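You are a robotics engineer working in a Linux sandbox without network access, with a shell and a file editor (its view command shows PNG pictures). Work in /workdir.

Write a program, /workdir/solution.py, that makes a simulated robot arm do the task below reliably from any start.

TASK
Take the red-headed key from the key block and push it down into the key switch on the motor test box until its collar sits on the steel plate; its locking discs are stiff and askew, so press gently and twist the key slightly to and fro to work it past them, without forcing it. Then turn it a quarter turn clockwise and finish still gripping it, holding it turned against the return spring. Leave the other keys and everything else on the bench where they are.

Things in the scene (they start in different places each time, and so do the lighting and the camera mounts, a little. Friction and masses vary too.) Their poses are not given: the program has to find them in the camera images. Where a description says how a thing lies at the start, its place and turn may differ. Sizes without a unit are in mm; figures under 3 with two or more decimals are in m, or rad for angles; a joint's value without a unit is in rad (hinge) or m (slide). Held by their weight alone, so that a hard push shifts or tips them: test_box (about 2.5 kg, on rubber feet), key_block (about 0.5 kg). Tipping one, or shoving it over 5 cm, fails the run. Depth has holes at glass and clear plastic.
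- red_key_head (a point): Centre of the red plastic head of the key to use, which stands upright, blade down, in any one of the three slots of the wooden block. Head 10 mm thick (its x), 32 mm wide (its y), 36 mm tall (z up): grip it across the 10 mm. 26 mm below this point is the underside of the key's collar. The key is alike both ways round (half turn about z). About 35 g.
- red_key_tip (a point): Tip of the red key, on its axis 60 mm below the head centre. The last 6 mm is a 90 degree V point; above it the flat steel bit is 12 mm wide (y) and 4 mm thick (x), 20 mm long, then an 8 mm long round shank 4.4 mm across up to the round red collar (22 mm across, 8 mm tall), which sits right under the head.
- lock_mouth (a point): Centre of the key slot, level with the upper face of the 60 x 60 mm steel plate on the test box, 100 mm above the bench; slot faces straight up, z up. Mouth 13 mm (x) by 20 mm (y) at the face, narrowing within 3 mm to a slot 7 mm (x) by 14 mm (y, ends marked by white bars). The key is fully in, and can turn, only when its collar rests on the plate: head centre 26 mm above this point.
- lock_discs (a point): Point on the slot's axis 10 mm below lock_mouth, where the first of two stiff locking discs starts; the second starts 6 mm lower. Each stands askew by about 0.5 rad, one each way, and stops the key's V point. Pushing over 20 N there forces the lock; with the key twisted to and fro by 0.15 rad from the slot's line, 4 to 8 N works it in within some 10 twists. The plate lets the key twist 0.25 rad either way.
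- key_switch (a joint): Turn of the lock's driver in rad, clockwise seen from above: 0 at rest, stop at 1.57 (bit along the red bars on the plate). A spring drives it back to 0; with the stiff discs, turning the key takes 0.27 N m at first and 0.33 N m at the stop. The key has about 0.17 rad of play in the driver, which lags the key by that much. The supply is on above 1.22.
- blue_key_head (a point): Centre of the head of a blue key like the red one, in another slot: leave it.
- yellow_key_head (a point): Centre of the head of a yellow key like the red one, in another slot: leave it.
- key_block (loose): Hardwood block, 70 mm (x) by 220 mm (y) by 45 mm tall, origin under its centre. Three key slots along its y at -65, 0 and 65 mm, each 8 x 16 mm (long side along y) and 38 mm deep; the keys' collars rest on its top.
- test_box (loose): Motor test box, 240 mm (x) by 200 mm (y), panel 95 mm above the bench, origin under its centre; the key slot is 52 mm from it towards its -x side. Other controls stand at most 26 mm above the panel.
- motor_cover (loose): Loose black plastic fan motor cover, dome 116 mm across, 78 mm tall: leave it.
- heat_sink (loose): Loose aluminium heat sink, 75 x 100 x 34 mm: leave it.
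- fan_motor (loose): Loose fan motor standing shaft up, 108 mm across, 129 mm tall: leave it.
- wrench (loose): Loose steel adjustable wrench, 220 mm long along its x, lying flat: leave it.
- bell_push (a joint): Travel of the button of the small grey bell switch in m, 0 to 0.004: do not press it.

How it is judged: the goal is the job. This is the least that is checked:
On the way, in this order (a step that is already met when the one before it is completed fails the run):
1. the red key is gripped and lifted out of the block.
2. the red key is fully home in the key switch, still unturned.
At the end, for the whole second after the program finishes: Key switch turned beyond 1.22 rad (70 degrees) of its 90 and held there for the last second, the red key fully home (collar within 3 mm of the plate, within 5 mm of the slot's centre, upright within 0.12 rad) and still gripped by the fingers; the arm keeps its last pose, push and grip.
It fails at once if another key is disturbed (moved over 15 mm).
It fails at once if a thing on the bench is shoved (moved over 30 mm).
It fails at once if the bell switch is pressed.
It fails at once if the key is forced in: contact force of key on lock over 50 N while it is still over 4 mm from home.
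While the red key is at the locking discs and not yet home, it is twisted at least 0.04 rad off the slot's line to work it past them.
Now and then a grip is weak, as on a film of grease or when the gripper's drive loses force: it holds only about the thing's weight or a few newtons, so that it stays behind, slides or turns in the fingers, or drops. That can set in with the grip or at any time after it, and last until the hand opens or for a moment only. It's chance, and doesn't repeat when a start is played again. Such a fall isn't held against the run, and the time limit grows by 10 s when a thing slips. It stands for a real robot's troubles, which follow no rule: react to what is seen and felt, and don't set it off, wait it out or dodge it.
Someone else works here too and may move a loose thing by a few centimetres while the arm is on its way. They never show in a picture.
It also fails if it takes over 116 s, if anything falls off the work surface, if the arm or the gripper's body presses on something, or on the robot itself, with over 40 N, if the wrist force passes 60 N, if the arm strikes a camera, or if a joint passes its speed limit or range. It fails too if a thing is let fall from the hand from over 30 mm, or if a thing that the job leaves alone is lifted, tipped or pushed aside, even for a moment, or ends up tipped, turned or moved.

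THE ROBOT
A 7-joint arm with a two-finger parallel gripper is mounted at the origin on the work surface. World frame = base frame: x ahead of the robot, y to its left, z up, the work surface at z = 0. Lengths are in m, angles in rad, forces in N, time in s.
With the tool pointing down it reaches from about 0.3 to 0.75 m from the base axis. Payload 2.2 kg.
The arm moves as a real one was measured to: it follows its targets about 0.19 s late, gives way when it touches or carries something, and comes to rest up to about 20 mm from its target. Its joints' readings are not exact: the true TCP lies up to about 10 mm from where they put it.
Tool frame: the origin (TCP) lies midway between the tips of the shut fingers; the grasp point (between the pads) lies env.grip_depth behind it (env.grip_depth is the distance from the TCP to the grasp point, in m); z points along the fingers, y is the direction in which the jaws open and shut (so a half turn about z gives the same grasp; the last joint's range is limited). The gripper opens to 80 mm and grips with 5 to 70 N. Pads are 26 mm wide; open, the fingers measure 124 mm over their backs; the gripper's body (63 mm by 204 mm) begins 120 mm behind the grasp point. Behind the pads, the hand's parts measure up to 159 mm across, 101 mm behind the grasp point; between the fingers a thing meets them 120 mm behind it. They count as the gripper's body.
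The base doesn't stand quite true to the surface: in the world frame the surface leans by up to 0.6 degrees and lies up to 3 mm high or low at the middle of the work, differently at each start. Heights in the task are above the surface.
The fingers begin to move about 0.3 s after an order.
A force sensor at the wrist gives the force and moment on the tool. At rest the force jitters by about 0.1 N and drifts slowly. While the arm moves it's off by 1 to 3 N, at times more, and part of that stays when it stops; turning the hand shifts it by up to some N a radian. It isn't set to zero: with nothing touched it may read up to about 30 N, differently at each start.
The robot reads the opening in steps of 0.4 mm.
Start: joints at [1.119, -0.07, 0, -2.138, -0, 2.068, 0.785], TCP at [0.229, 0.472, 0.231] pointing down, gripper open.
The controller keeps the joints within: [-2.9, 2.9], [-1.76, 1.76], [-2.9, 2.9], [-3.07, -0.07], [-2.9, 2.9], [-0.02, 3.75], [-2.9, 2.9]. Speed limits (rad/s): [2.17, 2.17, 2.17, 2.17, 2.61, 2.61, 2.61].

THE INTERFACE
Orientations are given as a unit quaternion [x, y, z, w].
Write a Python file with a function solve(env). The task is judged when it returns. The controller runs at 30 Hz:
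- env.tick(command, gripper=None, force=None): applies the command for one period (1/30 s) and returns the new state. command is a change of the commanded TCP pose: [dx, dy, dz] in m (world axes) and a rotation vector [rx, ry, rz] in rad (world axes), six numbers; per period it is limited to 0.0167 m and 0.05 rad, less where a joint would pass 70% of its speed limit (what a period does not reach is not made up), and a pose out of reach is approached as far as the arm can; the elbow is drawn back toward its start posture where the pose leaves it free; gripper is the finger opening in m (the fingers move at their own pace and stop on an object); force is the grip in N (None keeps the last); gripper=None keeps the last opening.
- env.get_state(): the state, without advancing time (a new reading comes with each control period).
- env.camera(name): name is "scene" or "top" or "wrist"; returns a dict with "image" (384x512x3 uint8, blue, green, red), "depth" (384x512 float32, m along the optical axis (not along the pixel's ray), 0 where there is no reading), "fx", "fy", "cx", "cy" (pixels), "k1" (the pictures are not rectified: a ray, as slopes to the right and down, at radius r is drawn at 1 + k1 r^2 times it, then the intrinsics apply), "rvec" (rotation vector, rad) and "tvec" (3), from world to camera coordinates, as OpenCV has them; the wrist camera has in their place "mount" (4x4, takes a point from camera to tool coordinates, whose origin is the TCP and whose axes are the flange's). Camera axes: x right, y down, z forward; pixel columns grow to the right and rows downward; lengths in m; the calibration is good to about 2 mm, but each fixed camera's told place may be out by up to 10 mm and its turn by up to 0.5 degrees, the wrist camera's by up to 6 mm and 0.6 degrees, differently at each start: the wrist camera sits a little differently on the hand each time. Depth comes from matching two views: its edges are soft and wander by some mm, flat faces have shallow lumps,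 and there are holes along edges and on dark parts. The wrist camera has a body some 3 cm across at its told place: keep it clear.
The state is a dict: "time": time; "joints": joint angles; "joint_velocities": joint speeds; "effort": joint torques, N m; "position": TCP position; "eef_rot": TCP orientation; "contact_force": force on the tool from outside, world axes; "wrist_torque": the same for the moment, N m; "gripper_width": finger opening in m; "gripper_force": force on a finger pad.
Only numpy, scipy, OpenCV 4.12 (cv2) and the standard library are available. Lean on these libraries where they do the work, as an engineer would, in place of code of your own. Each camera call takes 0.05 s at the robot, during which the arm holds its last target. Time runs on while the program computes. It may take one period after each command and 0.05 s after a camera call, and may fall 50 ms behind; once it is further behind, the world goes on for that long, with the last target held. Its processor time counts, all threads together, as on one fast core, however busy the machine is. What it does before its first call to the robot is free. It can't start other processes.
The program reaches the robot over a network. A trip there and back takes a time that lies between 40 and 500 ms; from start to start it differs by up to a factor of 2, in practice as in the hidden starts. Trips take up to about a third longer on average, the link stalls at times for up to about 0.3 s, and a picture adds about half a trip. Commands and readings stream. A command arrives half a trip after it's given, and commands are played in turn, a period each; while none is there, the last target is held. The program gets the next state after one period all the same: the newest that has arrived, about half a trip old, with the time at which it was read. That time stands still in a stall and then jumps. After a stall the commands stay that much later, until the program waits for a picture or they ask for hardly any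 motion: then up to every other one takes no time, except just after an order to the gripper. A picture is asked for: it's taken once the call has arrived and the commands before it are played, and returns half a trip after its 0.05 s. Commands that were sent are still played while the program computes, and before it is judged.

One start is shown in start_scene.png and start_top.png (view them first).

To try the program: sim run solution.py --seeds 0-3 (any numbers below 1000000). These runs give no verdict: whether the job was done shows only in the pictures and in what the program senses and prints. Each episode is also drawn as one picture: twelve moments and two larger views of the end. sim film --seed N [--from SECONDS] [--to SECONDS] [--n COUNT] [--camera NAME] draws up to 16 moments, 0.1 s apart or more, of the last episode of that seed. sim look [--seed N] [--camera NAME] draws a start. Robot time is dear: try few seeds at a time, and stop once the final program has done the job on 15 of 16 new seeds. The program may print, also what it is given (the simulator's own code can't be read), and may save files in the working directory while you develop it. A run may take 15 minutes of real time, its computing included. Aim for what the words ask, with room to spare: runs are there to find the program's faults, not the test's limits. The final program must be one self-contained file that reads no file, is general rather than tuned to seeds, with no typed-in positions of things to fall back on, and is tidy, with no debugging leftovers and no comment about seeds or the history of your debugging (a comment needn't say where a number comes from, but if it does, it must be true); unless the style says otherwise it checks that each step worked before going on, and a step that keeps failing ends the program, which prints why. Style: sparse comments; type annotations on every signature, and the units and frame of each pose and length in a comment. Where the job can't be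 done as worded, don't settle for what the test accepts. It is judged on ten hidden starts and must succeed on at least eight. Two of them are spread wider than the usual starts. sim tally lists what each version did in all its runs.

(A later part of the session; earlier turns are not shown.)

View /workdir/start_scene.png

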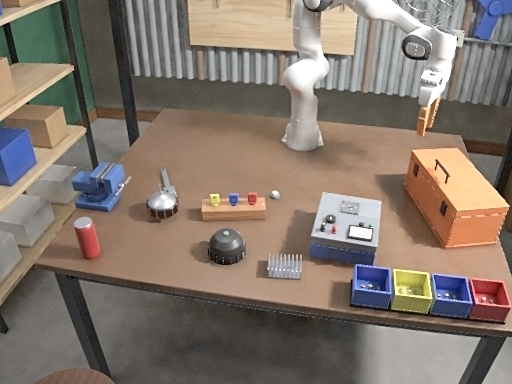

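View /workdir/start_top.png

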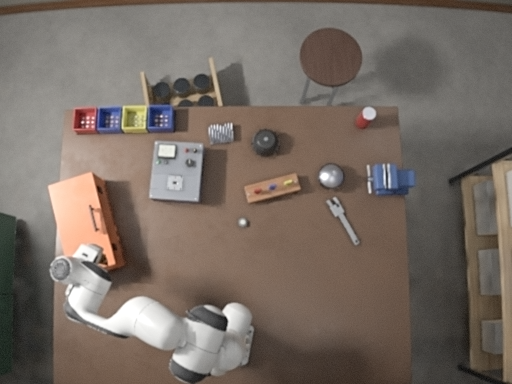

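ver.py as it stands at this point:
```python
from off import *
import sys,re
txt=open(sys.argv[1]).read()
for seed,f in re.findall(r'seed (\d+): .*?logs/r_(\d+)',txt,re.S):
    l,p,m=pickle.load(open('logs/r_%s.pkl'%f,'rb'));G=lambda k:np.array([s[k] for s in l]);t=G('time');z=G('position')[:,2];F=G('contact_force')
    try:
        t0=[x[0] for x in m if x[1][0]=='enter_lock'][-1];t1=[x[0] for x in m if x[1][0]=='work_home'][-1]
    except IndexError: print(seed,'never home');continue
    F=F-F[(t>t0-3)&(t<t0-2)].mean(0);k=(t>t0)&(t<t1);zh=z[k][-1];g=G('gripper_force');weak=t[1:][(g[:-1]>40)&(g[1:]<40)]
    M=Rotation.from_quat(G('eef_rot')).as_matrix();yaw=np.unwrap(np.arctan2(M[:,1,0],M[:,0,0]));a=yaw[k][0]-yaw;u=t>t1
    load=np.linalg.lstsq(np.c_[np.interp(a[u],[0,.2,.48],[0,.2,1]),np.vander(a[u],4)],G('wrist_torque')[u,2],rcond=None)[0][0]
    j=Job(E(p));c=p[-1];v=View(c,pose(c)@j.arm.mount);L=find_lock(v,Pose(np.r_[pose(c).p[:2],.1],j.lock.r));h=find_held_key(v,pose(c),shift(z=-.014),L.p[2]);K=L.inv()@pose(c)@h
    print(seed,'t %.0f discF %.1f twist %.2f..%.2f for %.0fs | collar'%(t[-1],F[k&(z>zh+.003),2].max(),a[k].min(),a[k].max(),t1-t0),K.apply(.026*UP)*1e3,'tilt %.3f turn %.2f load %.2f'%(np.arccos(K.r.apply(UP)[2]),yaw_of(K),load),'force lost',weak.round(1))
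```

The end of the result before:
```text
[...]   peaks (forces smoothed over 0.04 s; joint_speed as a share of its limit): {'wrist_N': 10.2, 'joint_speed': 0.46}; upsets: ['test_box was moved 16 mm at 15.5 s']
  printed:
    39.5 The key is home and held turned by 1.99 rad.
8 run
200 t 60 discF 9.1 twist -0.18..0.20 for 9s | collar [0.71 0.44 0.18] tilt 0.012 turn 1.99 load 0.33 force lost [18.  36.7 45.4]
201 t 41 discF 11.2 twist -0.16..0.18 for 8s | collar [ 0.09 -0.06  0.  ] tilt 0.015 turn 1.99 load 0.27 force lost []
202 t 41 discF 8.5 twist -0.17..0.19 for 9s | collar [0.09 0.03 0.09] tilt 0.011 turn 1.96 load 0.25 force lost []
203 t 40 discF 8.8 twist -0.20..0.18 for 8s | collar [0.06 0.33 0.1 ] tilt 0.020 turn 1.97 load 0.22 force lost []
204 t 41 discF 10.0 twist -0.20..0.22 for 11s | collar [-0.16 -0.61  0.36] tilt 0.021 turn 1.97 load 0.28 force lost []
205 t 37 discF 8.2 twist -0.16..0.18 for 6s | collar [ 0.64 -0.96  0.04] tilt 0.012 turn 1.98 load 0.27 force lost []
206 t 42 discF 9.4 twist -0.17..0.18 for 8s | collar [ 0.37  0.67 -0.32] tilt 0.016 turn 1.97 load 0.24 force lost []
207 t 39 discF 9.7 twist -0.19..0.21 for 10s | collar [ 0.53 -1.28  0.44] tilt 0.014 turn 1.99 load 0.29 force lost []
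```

```bash
cd /workdir; sed -n '1,/^class Arm/p' solution.py; ls pics | grep _200
```

```bash
cd /workdir; cp pics/film_*_200.png v.png
```

View /workdir/v.png

```text
"""Take the red key from its block, work it into the key switch and hold it turned.

Units are m, rad, N, N m and s. Poses and points are in the world (base) frame unless noted.
Key frame: origin at the head centre, x along its width, y across its thickness, z towards the tip.
Lock frame: origin at the slot's mouth, x along the slot, z down (a turn about +z is clockwise).
"""
from __future__ import annotations

from collections import Counter, deque
from functools import lru_cache
from itertools import permutations, product
from typing import Any, Callable, NamedTuple, Sequence

import cv2
import numpy as np
from scipy.optimize import least_squares
from scipy.spatial import KDTree
from scipy.spatial.transform import Rotation, Slerp

cv2.setNumThreads(1)
Array = np.ndarray

DT = 1 / 30  # s
UP = np.array([0.0, 0.0, 1.0])

HEAD_HALF = np.array([0.016, 0.005, 0.018])  # m, key frame
KEY_TIP = np.array([0.0, 0.0, 0.060])  # m, key frame
COLLAR_RADIUS = 0.011  # m
COLLAR_DROP = 0.026  # m from the head centre to the collar's underside
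HOME_DEPTH = KEY_TIP[2] - COLLAR_DROP  # m of the tip below the mouth
DISC_DEPTH = 0.010  # m below the mouth
HEAD_OVER_LOCK = 0.038  # m, head centre above the mouth, between home and standing on the discs
BLOCK_SIZE = (0.070, 0.220, 0.045)  # m, block frame
BLOCK_SLOTS = (-0.065, 0.0, 0.065)  # m along the block's y
BOX_SIZE = (0.240, 0.200, 0.095)  # m, box frame
SLOT_OFFSET = 0.052  # m from the box's centre along its -x
PLATE_RISE = 0.005  # m above the panel
SCREW_PITCH = 0.048  # m, side of the square of screws on the plate

PAD_HALF_WIDTH = 0.013  # m
FINGER_FRONT = 0.011  # m, tool x at which the depth camera sees the fingers' ribbed sides
FINGER_ROOT = -0.124  # m, tool z of the ledge at the fingers' root
GRASP_SINK = 0.014  # m of the TCP below the head centre: the fingertips just clear the collar
OPEN_WIDTH = 0.046  # m
WIDE_WIDTH = 0.054  # m, round the head's edges
REACH = 0.85  # m from the base axis within which things are looked for
TRAVEL_HEIGHT = 0.28  # m, world z of the empty hand's TCP
CARRY_HEIGHT = 0.22  # m, world z of the TCP while the hand tilts
# Room the open hand needs (m, tool frame): distance behind the TCP, least x, greatest x, greatest |y|.
HAND_OUTLINE = np.array([[-0.003, -0.018, 0.018, 0.033], [0.11, -0.018, 0.018, 0.075], [0.12, -0.045, 0.045, 0.115],
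                         [0.16, -0.045, 0.1, 0.115], [0.22, -0.06, 0.1, 0.115], [0.38, -0.12, 0.12, 0.12]])

# The arm's modified Denavit-Hartenberg links: a (m), d (m), alpha (quarter turns).
LINKS = ((0, 0.333, 0), (0, 0, -1), (0, 0.316, 1), (0.0825, 0, 1), (-0.0825, 0.384, -1), (0, 0, 1), (0.088, 0.3123, 1))
JOINT_LOW = np.array([-2.9, -1.76, -2.9, -3.07, -2.9, -0.02, -2.9])  # rad
JOINT_HIGH = np.array([2.9, 1.76, 2.9, -0.5, 2.9, 3.75, 2.9])  # rad; the elbow is straight near -0.5

GRIP_FORCE = 60.0  # N
PINCH_FORCE = 18.0  # N on a lying key, which only the pads' corners reach
SEAT_FORCE = 5.0  # N
WORK_FORCE = (7.0, 10.5)  # N at the discs: at first, and at most
BUMP_FORCE = 15.0  # N
TWIST = (0.21, 0.25)  # rad ordered, at first and at most; the arm's lag and friction take 0.04 off
TWIST_TICKS = 40
FULL_TURN = 2.0  # rad of the hand: the driver's quarter turn, its play and its give under load
JAM_TORQUE = 0.5  # N m
TORQUE_DRIFT = 1.0  # N m by which the sensor's zero may shift per rad of turn
TRIES = 7


class Setback(Exception):
    """A step did not work but can be tried again."""


class Failure(Exception):
    """The job cannot go on."""


class Pose(NamedTuple):
    """A frame in its parent frame: position p (m) and orientation r."""

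    p: Array
    r: Rotation

    def __matmul__(self, other: Pose) -> Pose:
        return Pose(self.apply(other.p), self.r * other.r)

    def apply(self, points: Array) -> Array:
        return points @ self.r.as_matrix().T + self.p

    def inv(self) -> Pose:
        return Pose(-self.r.inv().apply(self.p), self.r.inv())

    def at_height(self, z: float) -> Pose:
        return Pose(np.r_[self.p[:2], z], self.r)


def shift(x: float = 0.0, z: float = 0.0, pitch: float = 0.0, turn: float = 0.0) -> Pose:
    """A local offset: along x and z (m), pitch about y and turn about z (rad)."""
    return Pose(np.array([x, 0.0, z]), Rotation.from_euler("yz", [pitch, turn]))


def down(yaw: float) -> Rotation:
    """Orientation with z straight down and x at the world heading yaw (rad)."""
    return Rotation.from_euler("xz", [np.pi, yaw])


def heading(vector: Array) -> float:
    return float(np.arctan2(vector[1], vector[0]))


def yaw_of(pose: Pose) -> float:
    return heading(pose.r.apply([1, 0, 0]))


def tilt_of(pose: Pose) -> float:
    """Angle (rad) between a world pose's z axis and straight down."""
    return float(np.arccos(np.clip(-pose.r.apply(UP)[2], -1, 1)))


def nearest(angle: float | Array, to: float | Array, period: float = np.pi) -> float | Array:
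    """The equivalent of an angle that lies nearest to another (rad)."""
    return to + (angle - to + period / 2) % period - period / 2


def upright(point: Array, yaw: float) -> Pose:
    """Downward pose at a world point (m), the way round that leaves the wrist room to turn."""
    return Pose(point, down(nearest(yaw, heading(point) + np.pi / 2)))


# ---------------------------------------------------------------- vision


@lru_cache
def pixel_rays(rows: int, cols: int, fx: float, fy: float, cx: float, cy: float, k1: float) -> Array:
    """Each pixel's ray in the camera frame, scaled to z = 1."""
    pixels = np.mgrid[:rows, :cols][::-1].reshape(2, -1).T.astype(np.float32)
    matrix = np.array([[fx, 0, cx], [0, fy, cy], [0, 0, 1]])
    slopes = cv2.undistortPoints(pixels[:, None], matrix, np.array([k1, 0, 0, 0]))
    return cv2.convertPointsToHomogeneous(slopes).reshape(rows, cols, 3)


class View:
    """A picture with a point (m) per pixel, in the frame in which the camera's pose is given."""

    def __init__(self, shot: dict[str, Any], camera: Pose) -> None:
        fx, fy, cx, cy, k1 = (float(shot[name]) for name in ("fx", "fy", "cx", "cy", "k1"))
        self.image, self.camera = shot["image"], camera
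        self.matrix = np.array([[fx, 0, cx], [0, fy, cy], [0, 0, 1]])
        self.distortion = np.array([k1, 0, 0, 0])
        depth = np.where(shot["depth"] > 0, shot["depth"], np.nan)
        local = pixel_rays(*depth.shape, fx, fy, cx, cy, k1) * depth[..., None]
        self.points = cv2.transform(local, np.c_[camera.r.as_matrix(), camera.p])

    def flatten(self, plane: Pose, half: int, cell: float) -> tuple[Array, Array]:
        """Colour and z (m) resampled on a plane's x-y grid: 2 half + 1 cells of the given size (m)."""
        local = self.camera.inv() @ plane
        axes = local.r.as_matrix()[:, :2] * cell
        to_grid = np.linalg.inv(np.c_[axes, local.p - half * axes.sum(1)])
        maps = cv2.initUndistortRectifyMap(self.matrix, self.distortion, to_grid, np.eye(3),
                                           (2 * half + 1,) * 2, cv2.CV_32FC1)
        return (cv2.remap(self.image, *maps, cv2.INTER_LINEAR),
                cv2.remap(self.points[..., 2], *maps, cv2.INTER_NEAREST, borderValue=np.nan))


def is_red(image: Array) -> Array:
    """Mask of red plastic, as against wood, orange, yellow, blue and grey."""
    blue, green, red = cv2.split(image.astype(np.float32))
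    return red - green - 2 * abs(green - blue) > 0.2 * (red + 20)


def calibrate_mount(shot: dict[str, Any], width: float) -> Pose:
    """The wrist camera's pose in the tool frame, fitted to the fingers at their opening (m)."""
    told = Pose(shot["mount"][:3, 3], Rotation.from_matrix(shot["mount"][:3, :3]))
    cloud = View(shot, told).points
    fingers = cv2.erode((~(cloud[..., 2] > 0)).astype(np.uint8), np.ones((7, 7))) > 0
    points = cloud[fingers & (abs(cloud[..., 0]) < 0.03)][::3].astype(float)
    x, y, z = points.T
    shaft = (z > -0.11) & (z < -0.02)
    front = np.percentile(x[shaft], 70)
    pads = y[shaft & (x < front - 0.008)]
    middle = (np.median(pads[pads > 0]) + np.median(pads[pads < 0])) / 2
    root = np.median(z[(x < front - 0.003) & (abs(y - middle) > width / 2 + 0.025) & (z < -0.11)])

    def face_gaps(fit: Array) -> Array:
        q = Pose(fit[:3], Rotation.from_rotvec(fit[3:])).apply(points)
        return np.c_[q[:, 0] - FINGER_FRONT, abs(q[:, 1]) - width / 2, q[:, 2] - FINGER_ROOT]

    fit = np.array([FINGER_FRONT - front, -middle, FINGER_ROOT - root, 0, 0, 0])
    for _ in range(2):
        gx, gy, gz = face_gaps(fit).T
        on_face = np.c_[(abs(gx) < 0.004) & (gy > 0.003) & (gz > 0.015),
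                        (abs(gy) < 0.003) & (gx < -0.005) & (gx > -0.02) & (gz > 0.006),
                        (abs(gz) < 0.003) & (gx < -0.003) & (gy > 0.026)]
        fit = least_squares(lambda f: face_gaps(f)[on_face], fit, method="lm", xtol=1e-3).x
    if np.linalg.norm(fit[:3]) > 0.02 or np.linalg.norm(fit[3:]) > 0.06:
        raise Failure("the fingers are not where the wrist camera should see them")
    return Pose(fit[:3], Rotation.from_rotvec(fit[3:])) @ told


def fit_plane(points: Array, noise: float) -> Array:
    """Coefficients of z = a x + b y + c (m) for the near-level plane that most points lie on, to noise (m)."""
    design = np.c_[points[:, :2], np.ones(len(points))]
    return least_squares(lambda c: design @ c - points[:, 2], [0, 0, np.median(points[:, 2])],
                         jac=lambda c: design.copy(), loss="cauchy", f_scale=noise).x


def level_to_bench(view: View) -> None:
    """Turn a fixed camera's world z values into heights above the bench (m)."""
    points = view.points[::3, ::3].reshape(-1, 3)
    plane = fit_plane(points[(np.hypot(points[:, 0], points[:, 1]) < REACH) & (abs(points[:, 2]) < 0.04)], 0.004)
    view.points[..., 2] -= view.points[..., :2] @ plane[:2] + plane[2]


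def find_slab(view: View, size: tuple[float, float, float], headroom: float) -> Pose:
    """World pose (z up) of the top face of a cuboid (m) that carries things up to headroom (m) tall."""
    cell, half, reach = 0.006, 150, 32  # m, cells, cells
    plane = shift(z=size[2])
    height = view.flatten(plane, half, cell)[1] - size[2]
    face = ((height > -0.02) & (height < headroom)).astype(np.float32)
    grid = np.mgrid[-half:half + 1, -half:half + 1][::-1] * cell
    in_range = (np.hypot(*grid) > 0.25) & (np.hypot(*grid) < REACH)
    v, u = np.mgrid[-reach:reach + 1, -reach:reach + 1] * cell
    matches = []
    for yaw in np.linspace(-np.pi / 2, np.pi / 2, 48, endpoint=False):
        local = (u + 1j * v) * np.exp(-1j * yaw)
        outside = np.maximum(abs(local.real) - size[0] / 2, abs(local.imag) - size[1] / 2)
        body, rim = outside < 0, (outside > 0.003) & (outside < 0.022)
        scores = cv2.filter2D(face, -1, body / body.sum() - rim / rim.sum())
        _, score, _, spot = cv2.minMaxLoc(scores * in_range)
        matches.append((score, spot, yaw))
    score, (col, row), yaw = max(matches)
    if score < 0.55:
        raise Failure(f"nothing measuring {size} m is in sight")
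    return Pose(np.r_[grid[:, row, col], size[2]], Rotation.from_euler("z", yaw))


def spot_key(view: View) -> Pose:
    """Rough world pose of the red key in its block, from the top camera."""
    block = find_slab(view, BLOCK_SIZE, 0.035)
    heads = [block.apply(np.array([0, y, COLLAR_DROP])) for y in BLOCK_SLOTS]
    patches = [cv2.cvtColor(view.flatten(Pose(head, block.r), 12, 0.002)[0], cv2.COLOR_BGR2LAB) for head in heads]
    reddest = np.argmax([np.percentile(patch[..., 1], [2, 98]).sum() for patch in patches])
    return upright(heads[reddest], yaw_of(block) + np.pi / 2)


def spot_lock(view: View) -> Pose:
    """Rough world pose of the lock, from the top camera: it is on the panel's plainer half."""
    box = find_slab(view, BOX_SIZE, 0.035)
    ends = [box @ shift(x=side * SLOT_OFFSET, z=PLATE_RISE) for side in (-1, 1)]
    plain = np.argmin([view.flatten(end, 15, 0.003)[0].mean(2).std() for end in ends])
    return upright(ends[plain].p, yaw_of(box) + np.pi / 2)


def find_standing_key(view: View, guess: Pose) -> Pose | None:
    """World pose of the upright red key, from the top face of its head near a guessed pose."""
    offset = view.points - (guess.p + HEAD_HALF[2] * UP).astype(np.float32)
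    tops = (abs(offset[..., 2]) < 0.018) & (np.hypot(offset[..., 0], offset[..., 1]) < 0.16)
    red = cv2.dilate(is_red(view.image).astype(np.uint8), np.ones((3, 3)))
    count, labels, stats, _ = cv2.connectedComponentsWithStats(red & tops)
    for label in sorted(range(1, count), key=lambda i: -stats[i, cv2.CC_STAT_AREA])[:3]:
        points = view.points[labels == label].astype(float)
        top = np.percentile(points[:, 2], 75)
        face = points[points[:, 2] > top - 0.005, :2]
        if len(face) < 50:
            continue
        variances, axes = np.linalg.eigh(np.cov(face.T))
        thickness, width = np.sqrt(12 * variances)
        if thickness < 0.016 and 0.022 < width < 0.04:
            yaw = nearest(heading(axes[:, 1]), yaw_of(guess))
            centre = axes @ np.percentile(face @ axes, [3, 97], axis=0).mean(0)
            return Pose(np.r_[centre, top - HEAD_HALF[2]], down(yaw))
    return None


def red_patch(view: View, near: Array, radius: float) -> Array | None:
    """World points (m) of the longest key-sized red patch within radius (m) of a world point."""
    _, labels, stats, _ = cv2.connectedComponentsWithStats(is_red(view.image).astype(np.uint8))
    best, longest = None, 0.027
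    for label in np.flatnonzero(stats[1:, cv2.CC_STAT_AREA] > 100) + 1:
        points = view.points[(labels == label) & np.isfinite(view.points[..., 2])].astype(float)
        if len(points) < 60:
            continue
        place = np.median(points[:, :2], axis=0)
        if np.linalg.norm(place - near[:2]) > radius or np.linalg.norm(place) > REACH:
            continue
        length = np.sqrt(12 * np.linalg.eigvalsh(np.cov(points[:, :2].T))[1])
        if longest < length < 0.058 and points[:, 2].std() < 0.015:
            best, longest = points, length
    return best


def find_lying_key(view: View, points: Array) -> Pose | None:
    """World pose of the red key lying on its face or its edge, from its red patch (m) seen from above."""
    cell, half = 0.001, 34  # m, cells
    middle = np.r_[np.median(points[:, :2], axis=0), np.percentile(points[:, 2], 60)]
    red = is_red(view.flatten(Pose(middle, Rotation.identity()), half, cell)[0])
    spots = (np.argwhere(red)[:, ::-1] - half).astype(np.float32) * cell
    on_edge = len(spots) * cell ** 2 < 0.0009
    if on_edge:
        yaw = heading(np.linalg.eigh(np.cov(spots.T))[1][:, 1])
    else:
        _, sides, degrees = cv2.minAreaRect(spots)
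        yaw = np.radians(degrees) + (np.pi / 2 if sides[1] > sides[0] else 0)
    axes = Rotation.from_euler("z", yaw).as_matrix()[:2, :2]
    low, high = np.percentile(spots @ axes, [1, 99], axis=0)
    if not 0.037 < high[0] - low[0] < 0.052:
        return None
    along = spots @ axes[:, 0] - (low[0] + high[0]) / 2
    # The collar is narrower than the head's face and wider than its edge.
    if (np.sum(along > 0.014) > np.sum(along < -0.014)) != on_edge:
        yaw += np.pi
    level = Pose(middle + np.r_[axes @ (low + high) / 2, 0], Rotation.from_euler("z", yaw)) @ shift(x=-0.004)
    x, y, z = level.inv().apply(points).T
    face = (abs(x) < 0.012) & (abs(y) < (0.0025 if on_edge else 0.012))
    slope, rise = np.polyfit(x[face], z[face], 1)
    laid = Rotation.from_euler("zy", [0 if on_edge else np.pi / 2, np.pi / 2 - np.arctan(slope)])
    return level @ Pose((rise - HEAD_HALF[0 if on_edge else 1]) * UP, laid)


def find_held_key(view: View, tool: Pose, guess: Pose, floor: float) -> Pose | None:
    """Pose of the key in the tool frame, from its outline between the pads, clear of world z floor (m)."""
    axis = guess.r.apply(UP)
    prior = np.array([guess.p[0], guess.p[2], np.arctan2(axis[0], axis[2])])  # x, z (m) and pitch (rad)
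    quarters = round(yaw_of(shift(*prior).inv() @ guess) / (np.pi / 2))
    head, blade = (HEAD_HALF[1], 0.002) if quarters % 2 else (HEAD_HALF[0], 0.006)  # half widths (m)
    parts = ((head, 0.0, HEAD_HALF[2]), (COLLAR_RADIUS, 0.022, 0.004), (blade, 0.043, 0.017))

    def gaps(fit: Array, outline: Array) -> Array:
        q = (outline - complex(fit[0], fit[1])) * np.exp(1j * fit[2])
        return np.min([np.maximum(abs(q.real) - w, abs(q.imag - z) - h) for w, z, h in parts], axis=0)

    x, y, z = tool.inv().apply(view.points[view.points[..., 2] > floor + 0.006]).T
    cut = (x + 1j * z)[abs(y) < 0.0025]
    outline = cut[(abs(cut + 0.012j) < 0.045) | (gaps(prior, cut) < 0.008)]
    if len(outline) < 60:
        return None
    starts = []
    for pitch in prior[2] + np.linspace(-0.7, 0.7, 29):
        q = outline * np.exp(1j * pitch)
        corner = complex(np.percentile(q.real, 92), np.percentile(q.imag, 30))
        centre = (corner - complex(head, -HEAD_HALF[2])) * np.exp(-1j * pitch)
        starts.append(np.array([centre.real, centre.imag, pitch]))
    cornered = min(starts, key=lambda s: np.minimum(abs(gaps(s, outline)), 0.002).sum())
    fit = min((least_squares(gaps, start, loss="cauchy", f_scale=0.0006, x_scale=[1, 1, 50], args=(outline,))
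               for start in (prior, cornered)), key=lambda f: f.cost)
    if np.mean(abs(fit.fun) < 0.0015) < 0.5:
        return None
    held = shift(*fit.x) @ shift(turn=quarters * np.pi / 2)
    if quarters % 2:  # held by its edges, the key can roll about its axis
        local = (tool @ held).inv().apply(view.points[is_red(view.image)])
        top = local[np.all(abs(local + HEAD_HALF[2] * UP) < [0.02, 0.012, 0.003], axis=1), :2]
        if len(top) > 50:
            held @= shift(turn=nearest(heading(np.linalg.eigh(np.cov(top.T))[1][:, 1]), 0))
    return held


def find_lock(view: View, guess: Pose) -> Pose | None:
    """World pose of the lock, from the plate's screws near a guessed pose."""
    offset = (view.points[::3, ::3] - guess.p).reshape(-1, 3)
    panel = (np.hypot(offset[:, 0], offset[:, 1]) < 0.1) & (abs(offset[:, 2] + PLATE_RISE) < 0.02)
    if panel.sum() < 200:
        return None
    slope_x, slope_y, rise = fit_plane(offset[panel], 0.0008)
    plane = Pose(guess.p + (rise + PLATE_RISE) * UP, Rotation.from_rotvec([slope_y, -slope_x, 0]) * guess.r)
    cell, half = 0.0005, 220  # m, cells
    image, height = view.flatten(plane, half, cell)
    grey = cv2.cvtColor(image, cv2.COLOR_BGR2GRAY)
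    hidden = cv2.dilate((height > plane.p[2] + 0.01).astype(np.uint8), np.ones((25, 25))) > 0
    screw = cv2.GaussianBlur(cv2.circle(np.full((19, 19), 255, np.uint8), (9, 9), 6, 0, -1), (0, 0), 1)
    likeness = np.pad(cv2.matchTemplate(grey, screw, cv2.TM_CCOEFF_NORMED), 9)
    peaks = (likeness == cv2.dilate(likeness, np.ones((15, 15)))) & (likeness > 0.75)
    peaks &= ~(abs(height - plane.p[2]) > 0.008)
    spots = (np.argwhere(peaks) - half) @ np.array([1j, 1]) * cell
    square = SCREW_PITCH / 2 * np.array([1 - 1j, 1 + 1j, -1 + 1j, -1 - 1j])
    shade = cv2.blur(grey, (25, 13)) / (cv2.blur(grey, (61, 61)) + 1.0)

    def cells(places: Array) -> tuple[Array, ...]:
        return tuple(np.clip(np.round([places.imag / cell, places.real / cell]), -half, half).astype(int) + half)

    best, best_score = None, 1.3
    for first, second in permutations(spots, 2):
        spin = (second - first) / (square[1] - square[0])
        if abs(abs(spin) - 1) > 0.06:
            continue
        corners = first + (square - square[0]) * spin
        misses = abs(corners[:, None] - spots)
        found = misses.min(1) < 0.0035
        model, seen = square[found], spots[misses.argmin(1)[found]]
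        missing = np.sum(~found & ~hidden[cells(corners)])
        score = likeness[cells(seen)].sum() - 0.7 * missing + max(0, 1 - shade[cells(corners.mean())])
        if score > best_score:
            turn = np.angle(np.vdot(model - model.mean(), seen - seen.mean()))
            centre = seen.mean() - model.mean() * np.exp(1j * turn)
            best_score = score
            best = Pose(plane.apply(np.array([centre.real, centre.imag, 0])),
                        down(yaw_of(guess) - nearest(turn, 0, np.pi / 2)))
    return best


# ---------------------------------------------------------------- motion


def link_frames(joints: Array) -> list[Array]:
    """World transforms (4x4, m) of the links at the joint angles (rad); the last is the tool frame."""
    frames = [np.eye(4)]
    for (a, d, lean), angle in zip(LINKS, joints - [0, 0, 0, 0, 0, 0, np.pi / 4]):
        c, s, level = np.cos(angle), np.sin(angle), 1 - abs(lean)
        frames.append(frames[-1] @ [[c, -s, 0, a], [s * level, c * level, -lean, -d * lean],
                                    [s * lean, c * lean, level, d * level], [0, 0, 0, 1]])
    return frames[1:]


def joints_for(hand: Pose) -> tuple[Array, float]:
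    """Elbow-up joint angles for a TCP pose and their margin to the limits (rad), negative if unusable."""
    target = np.c_[hand.r.as_matrix(), hand.p]
    base = heading(hand.apply(-0.3 * UP))
    roll = base - heading(hand.r.apply([0, 1, 0])) - np.pi / 4
    fit = least_squares(lambda q: ((link_frames(np.insert(q, 2, 0))[-1][:3] - target) * [1, 1, 1, 3]).ravel(),
                        [base, 0.3, -2.0, 0.0, 2.3, roll], method="lm", xtol=1e-4, ftol=1e-3)
    joints = nearest(np.insert(fit.x, 2, 0), (JOINT_LOW + JOINT_HIGH) / 2, 2 * np.pi)
    wrist = link_frames(joints)[4][:3, 3]
    if fit.cost > 1e-6 or wrist[2] < 0.16 or np.hypot(*wrist[:2]) < 0.25:
        return joints, -1.0
    return joints, float(np.minimum(joints - JOINT_LOW, JOINT_HIGH - joints).min())


def hand_fits(hand: Pose, obstacles: Array) -> bool:
    """Whether the open hand can come straight down to a TCP pose without meeting world points (m)."""
    x, y, z = hand.inv().apply(np.vstack([obstacles - lift * UP for lift in np.arange(0, 0.15, 0.02)])).T
    low, high, side = (np.interp(-z, HAND_OUTLINE[:, 0], column, 0, 0) for column in HAND_OUTLINE.T[1:])
    if np.sum((x > low) & (x < high) & (abs(y) < side)) > 3:
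        return False
    return all(joints_for(pose)[1] > 0.1 for pose in (hand, hand.at_height(CARRY_HEIGHT)))


def lying_grasp(key: Pose, tilt: float, roll: float, back: float = 0.0) -> Pose:
    """TCP pose that takes a lying key, tilted (rad) towards its tip, rolled 0 or pi, drawn back (m) along it."""
    on_edge = abs(key.r.apply([1, 0, 0])[2]) > 0.7
    ahead = (-0.004 if on_edge else 0.012 * np.sin(tilt)) - back
    hand = Pose(key.p, down(heading(key.r.apply(UP)))) @ shift(x=ahead, pitch=tilt) @ shift(turn=roll)
    return hand.at_height(floor_under(key) + PAD_HALF_WIDTH * np.sin(tilt))


def floor_under(key: Pose) -> float:
    """World z (m) of the surface on which a lying key rests."""
    head = key.p[2] - abs(key.r.as_matrix()[2]) @ HEAD_HALF
    return min(head, key.apply(0.022 * UP)[2] - COLLAR_RADIUS)


class Arm:
film_50_200.png
```

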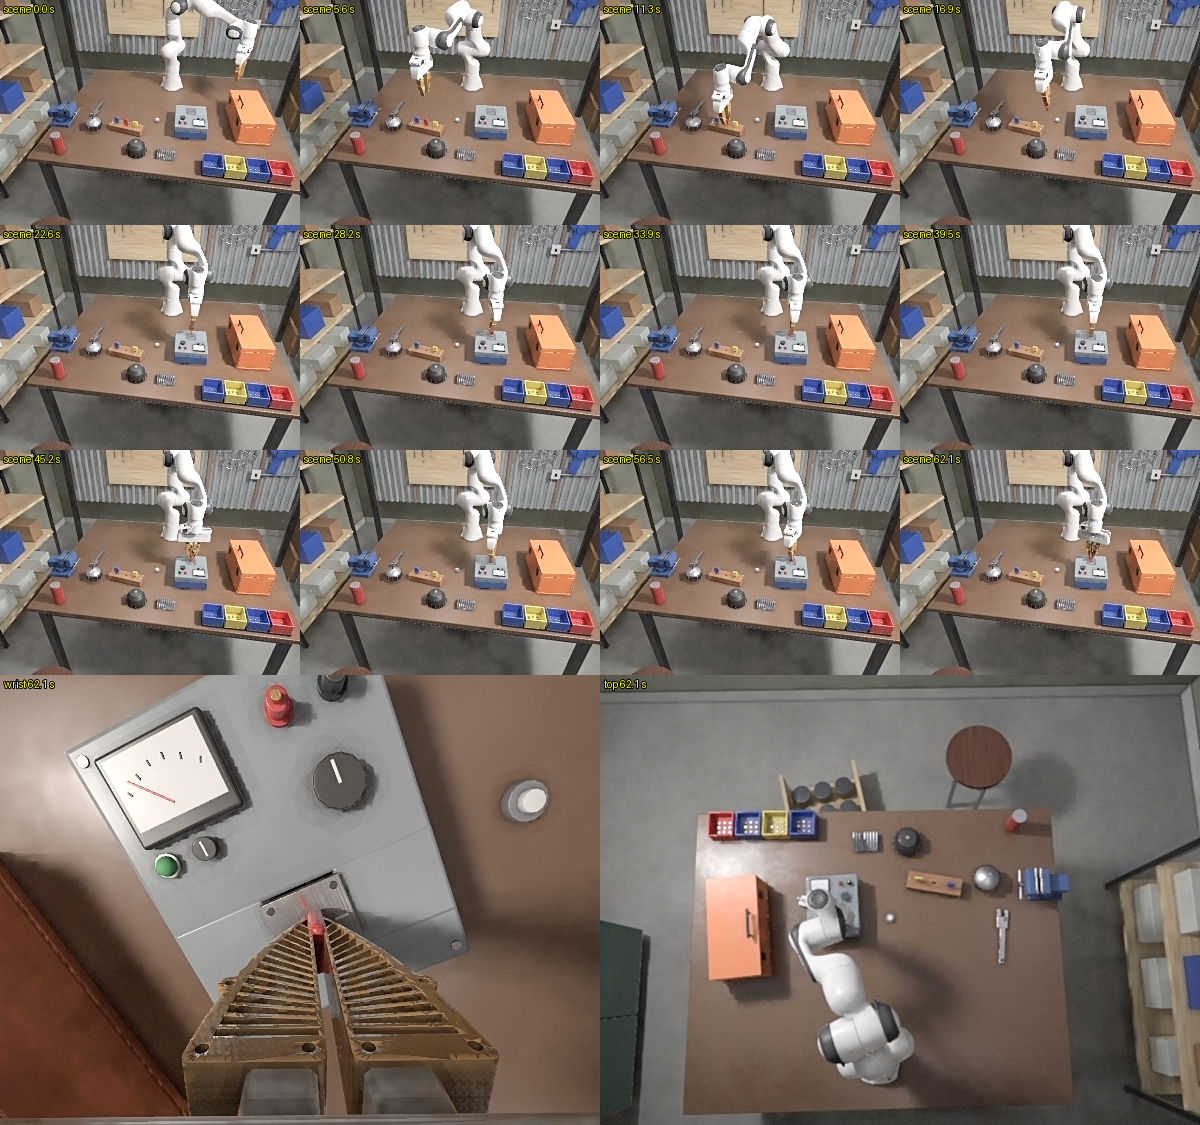

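```bash
cd /workdir; md5sum solution.py; cat solution.py wrap.txt > dev.py; sim run dev.py --seeds 208-211 > b2.txt; grep -v -e find_ -e spot_ -e '| tip' -e END b2.txt | cut -c1-220; python3 ver.py b2.txt
```

```text
8c191eb8518c50756bf2eac5ffebed3d  solution.py
seed 208: ran (42.56 s, 0.83 s of it while the program computed)
  peaks (forces smoothed over 0.04 s; joint_speed as a share of its limit): {'wrist_N': 10.08, 'joint_speed': 0.43}
  printed:
    41.1 The key is home and held turned by 1.99 rad.
seed 209: ran (41.56 s, 0.88 s of it while the program computed)
  peaks (forces smoothed over 0.04 s; joint_speed as a share of its limit): {'wrist_N': 11.39, 'joint_speed': 0.39}
  printed:
    40.1 The key is home and held turned by 1.98 rad.
seed 210: ran (46.33 s, 0.88 s of it while the program computed)
  peaks (forces smoothed over 0.04 s; joint_speed as a share of its limit): {'wrist_N': 15.03, 'joint_speed': 0.42}; upsets: ['test_box was moved 23 mm at 20.4 s']
  printed:
    44.8 The key is home and held turned by 1.99 rad.
seed 211: ran (42.28 s, 0.82 s of it while the program computed)
  peaks (forces smoothed over 0.04 s; joint_speed as a share of its limit): {'wrist_N': 11.46, 'joint_speed': 0.37}; upsets: ['test_box was moved 22 mm at 19.3 s']
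  printed:
    40.8 The key is home and held turned by 2.00 rad.
seed 208 drawn, picture: /workdir/pics/film_54_208.png
seed 209 drawn, picture: /workdir/pics/film_54_209.png
seed 210 drawn, picture: /workdir/pics/film_54_210.png
seed 211 drawn, picture: /workdir/pics/film_54_211.png
4 run
208 t 41 discF 10.2 twist -0.20..0.21 for 10s | collar [-0.2  -0.87 -0.03] tilt 0.015 turn 2.00 load 0.23 force lost []
209 t 40 discF 9.4 twist -0.20..0.21 for 10s | collar [-0.09 -1.08  0.35] tilt 0.007 turn 1.99 load 0.32 force lost []
210 t 44 discF 11.7 twist -0.18..0.19 for 11s | collar [-0.21  0.76  0.13] tilt 0.020 turn 1.99 load 0.29 force lost []
211 t 40 discF 10.9 twist -0.17..0.18 for 8s | collar [ 0.24 -1.05  0.35] tilt 0.013 turn 2.00 load 0.28 force lost []
```

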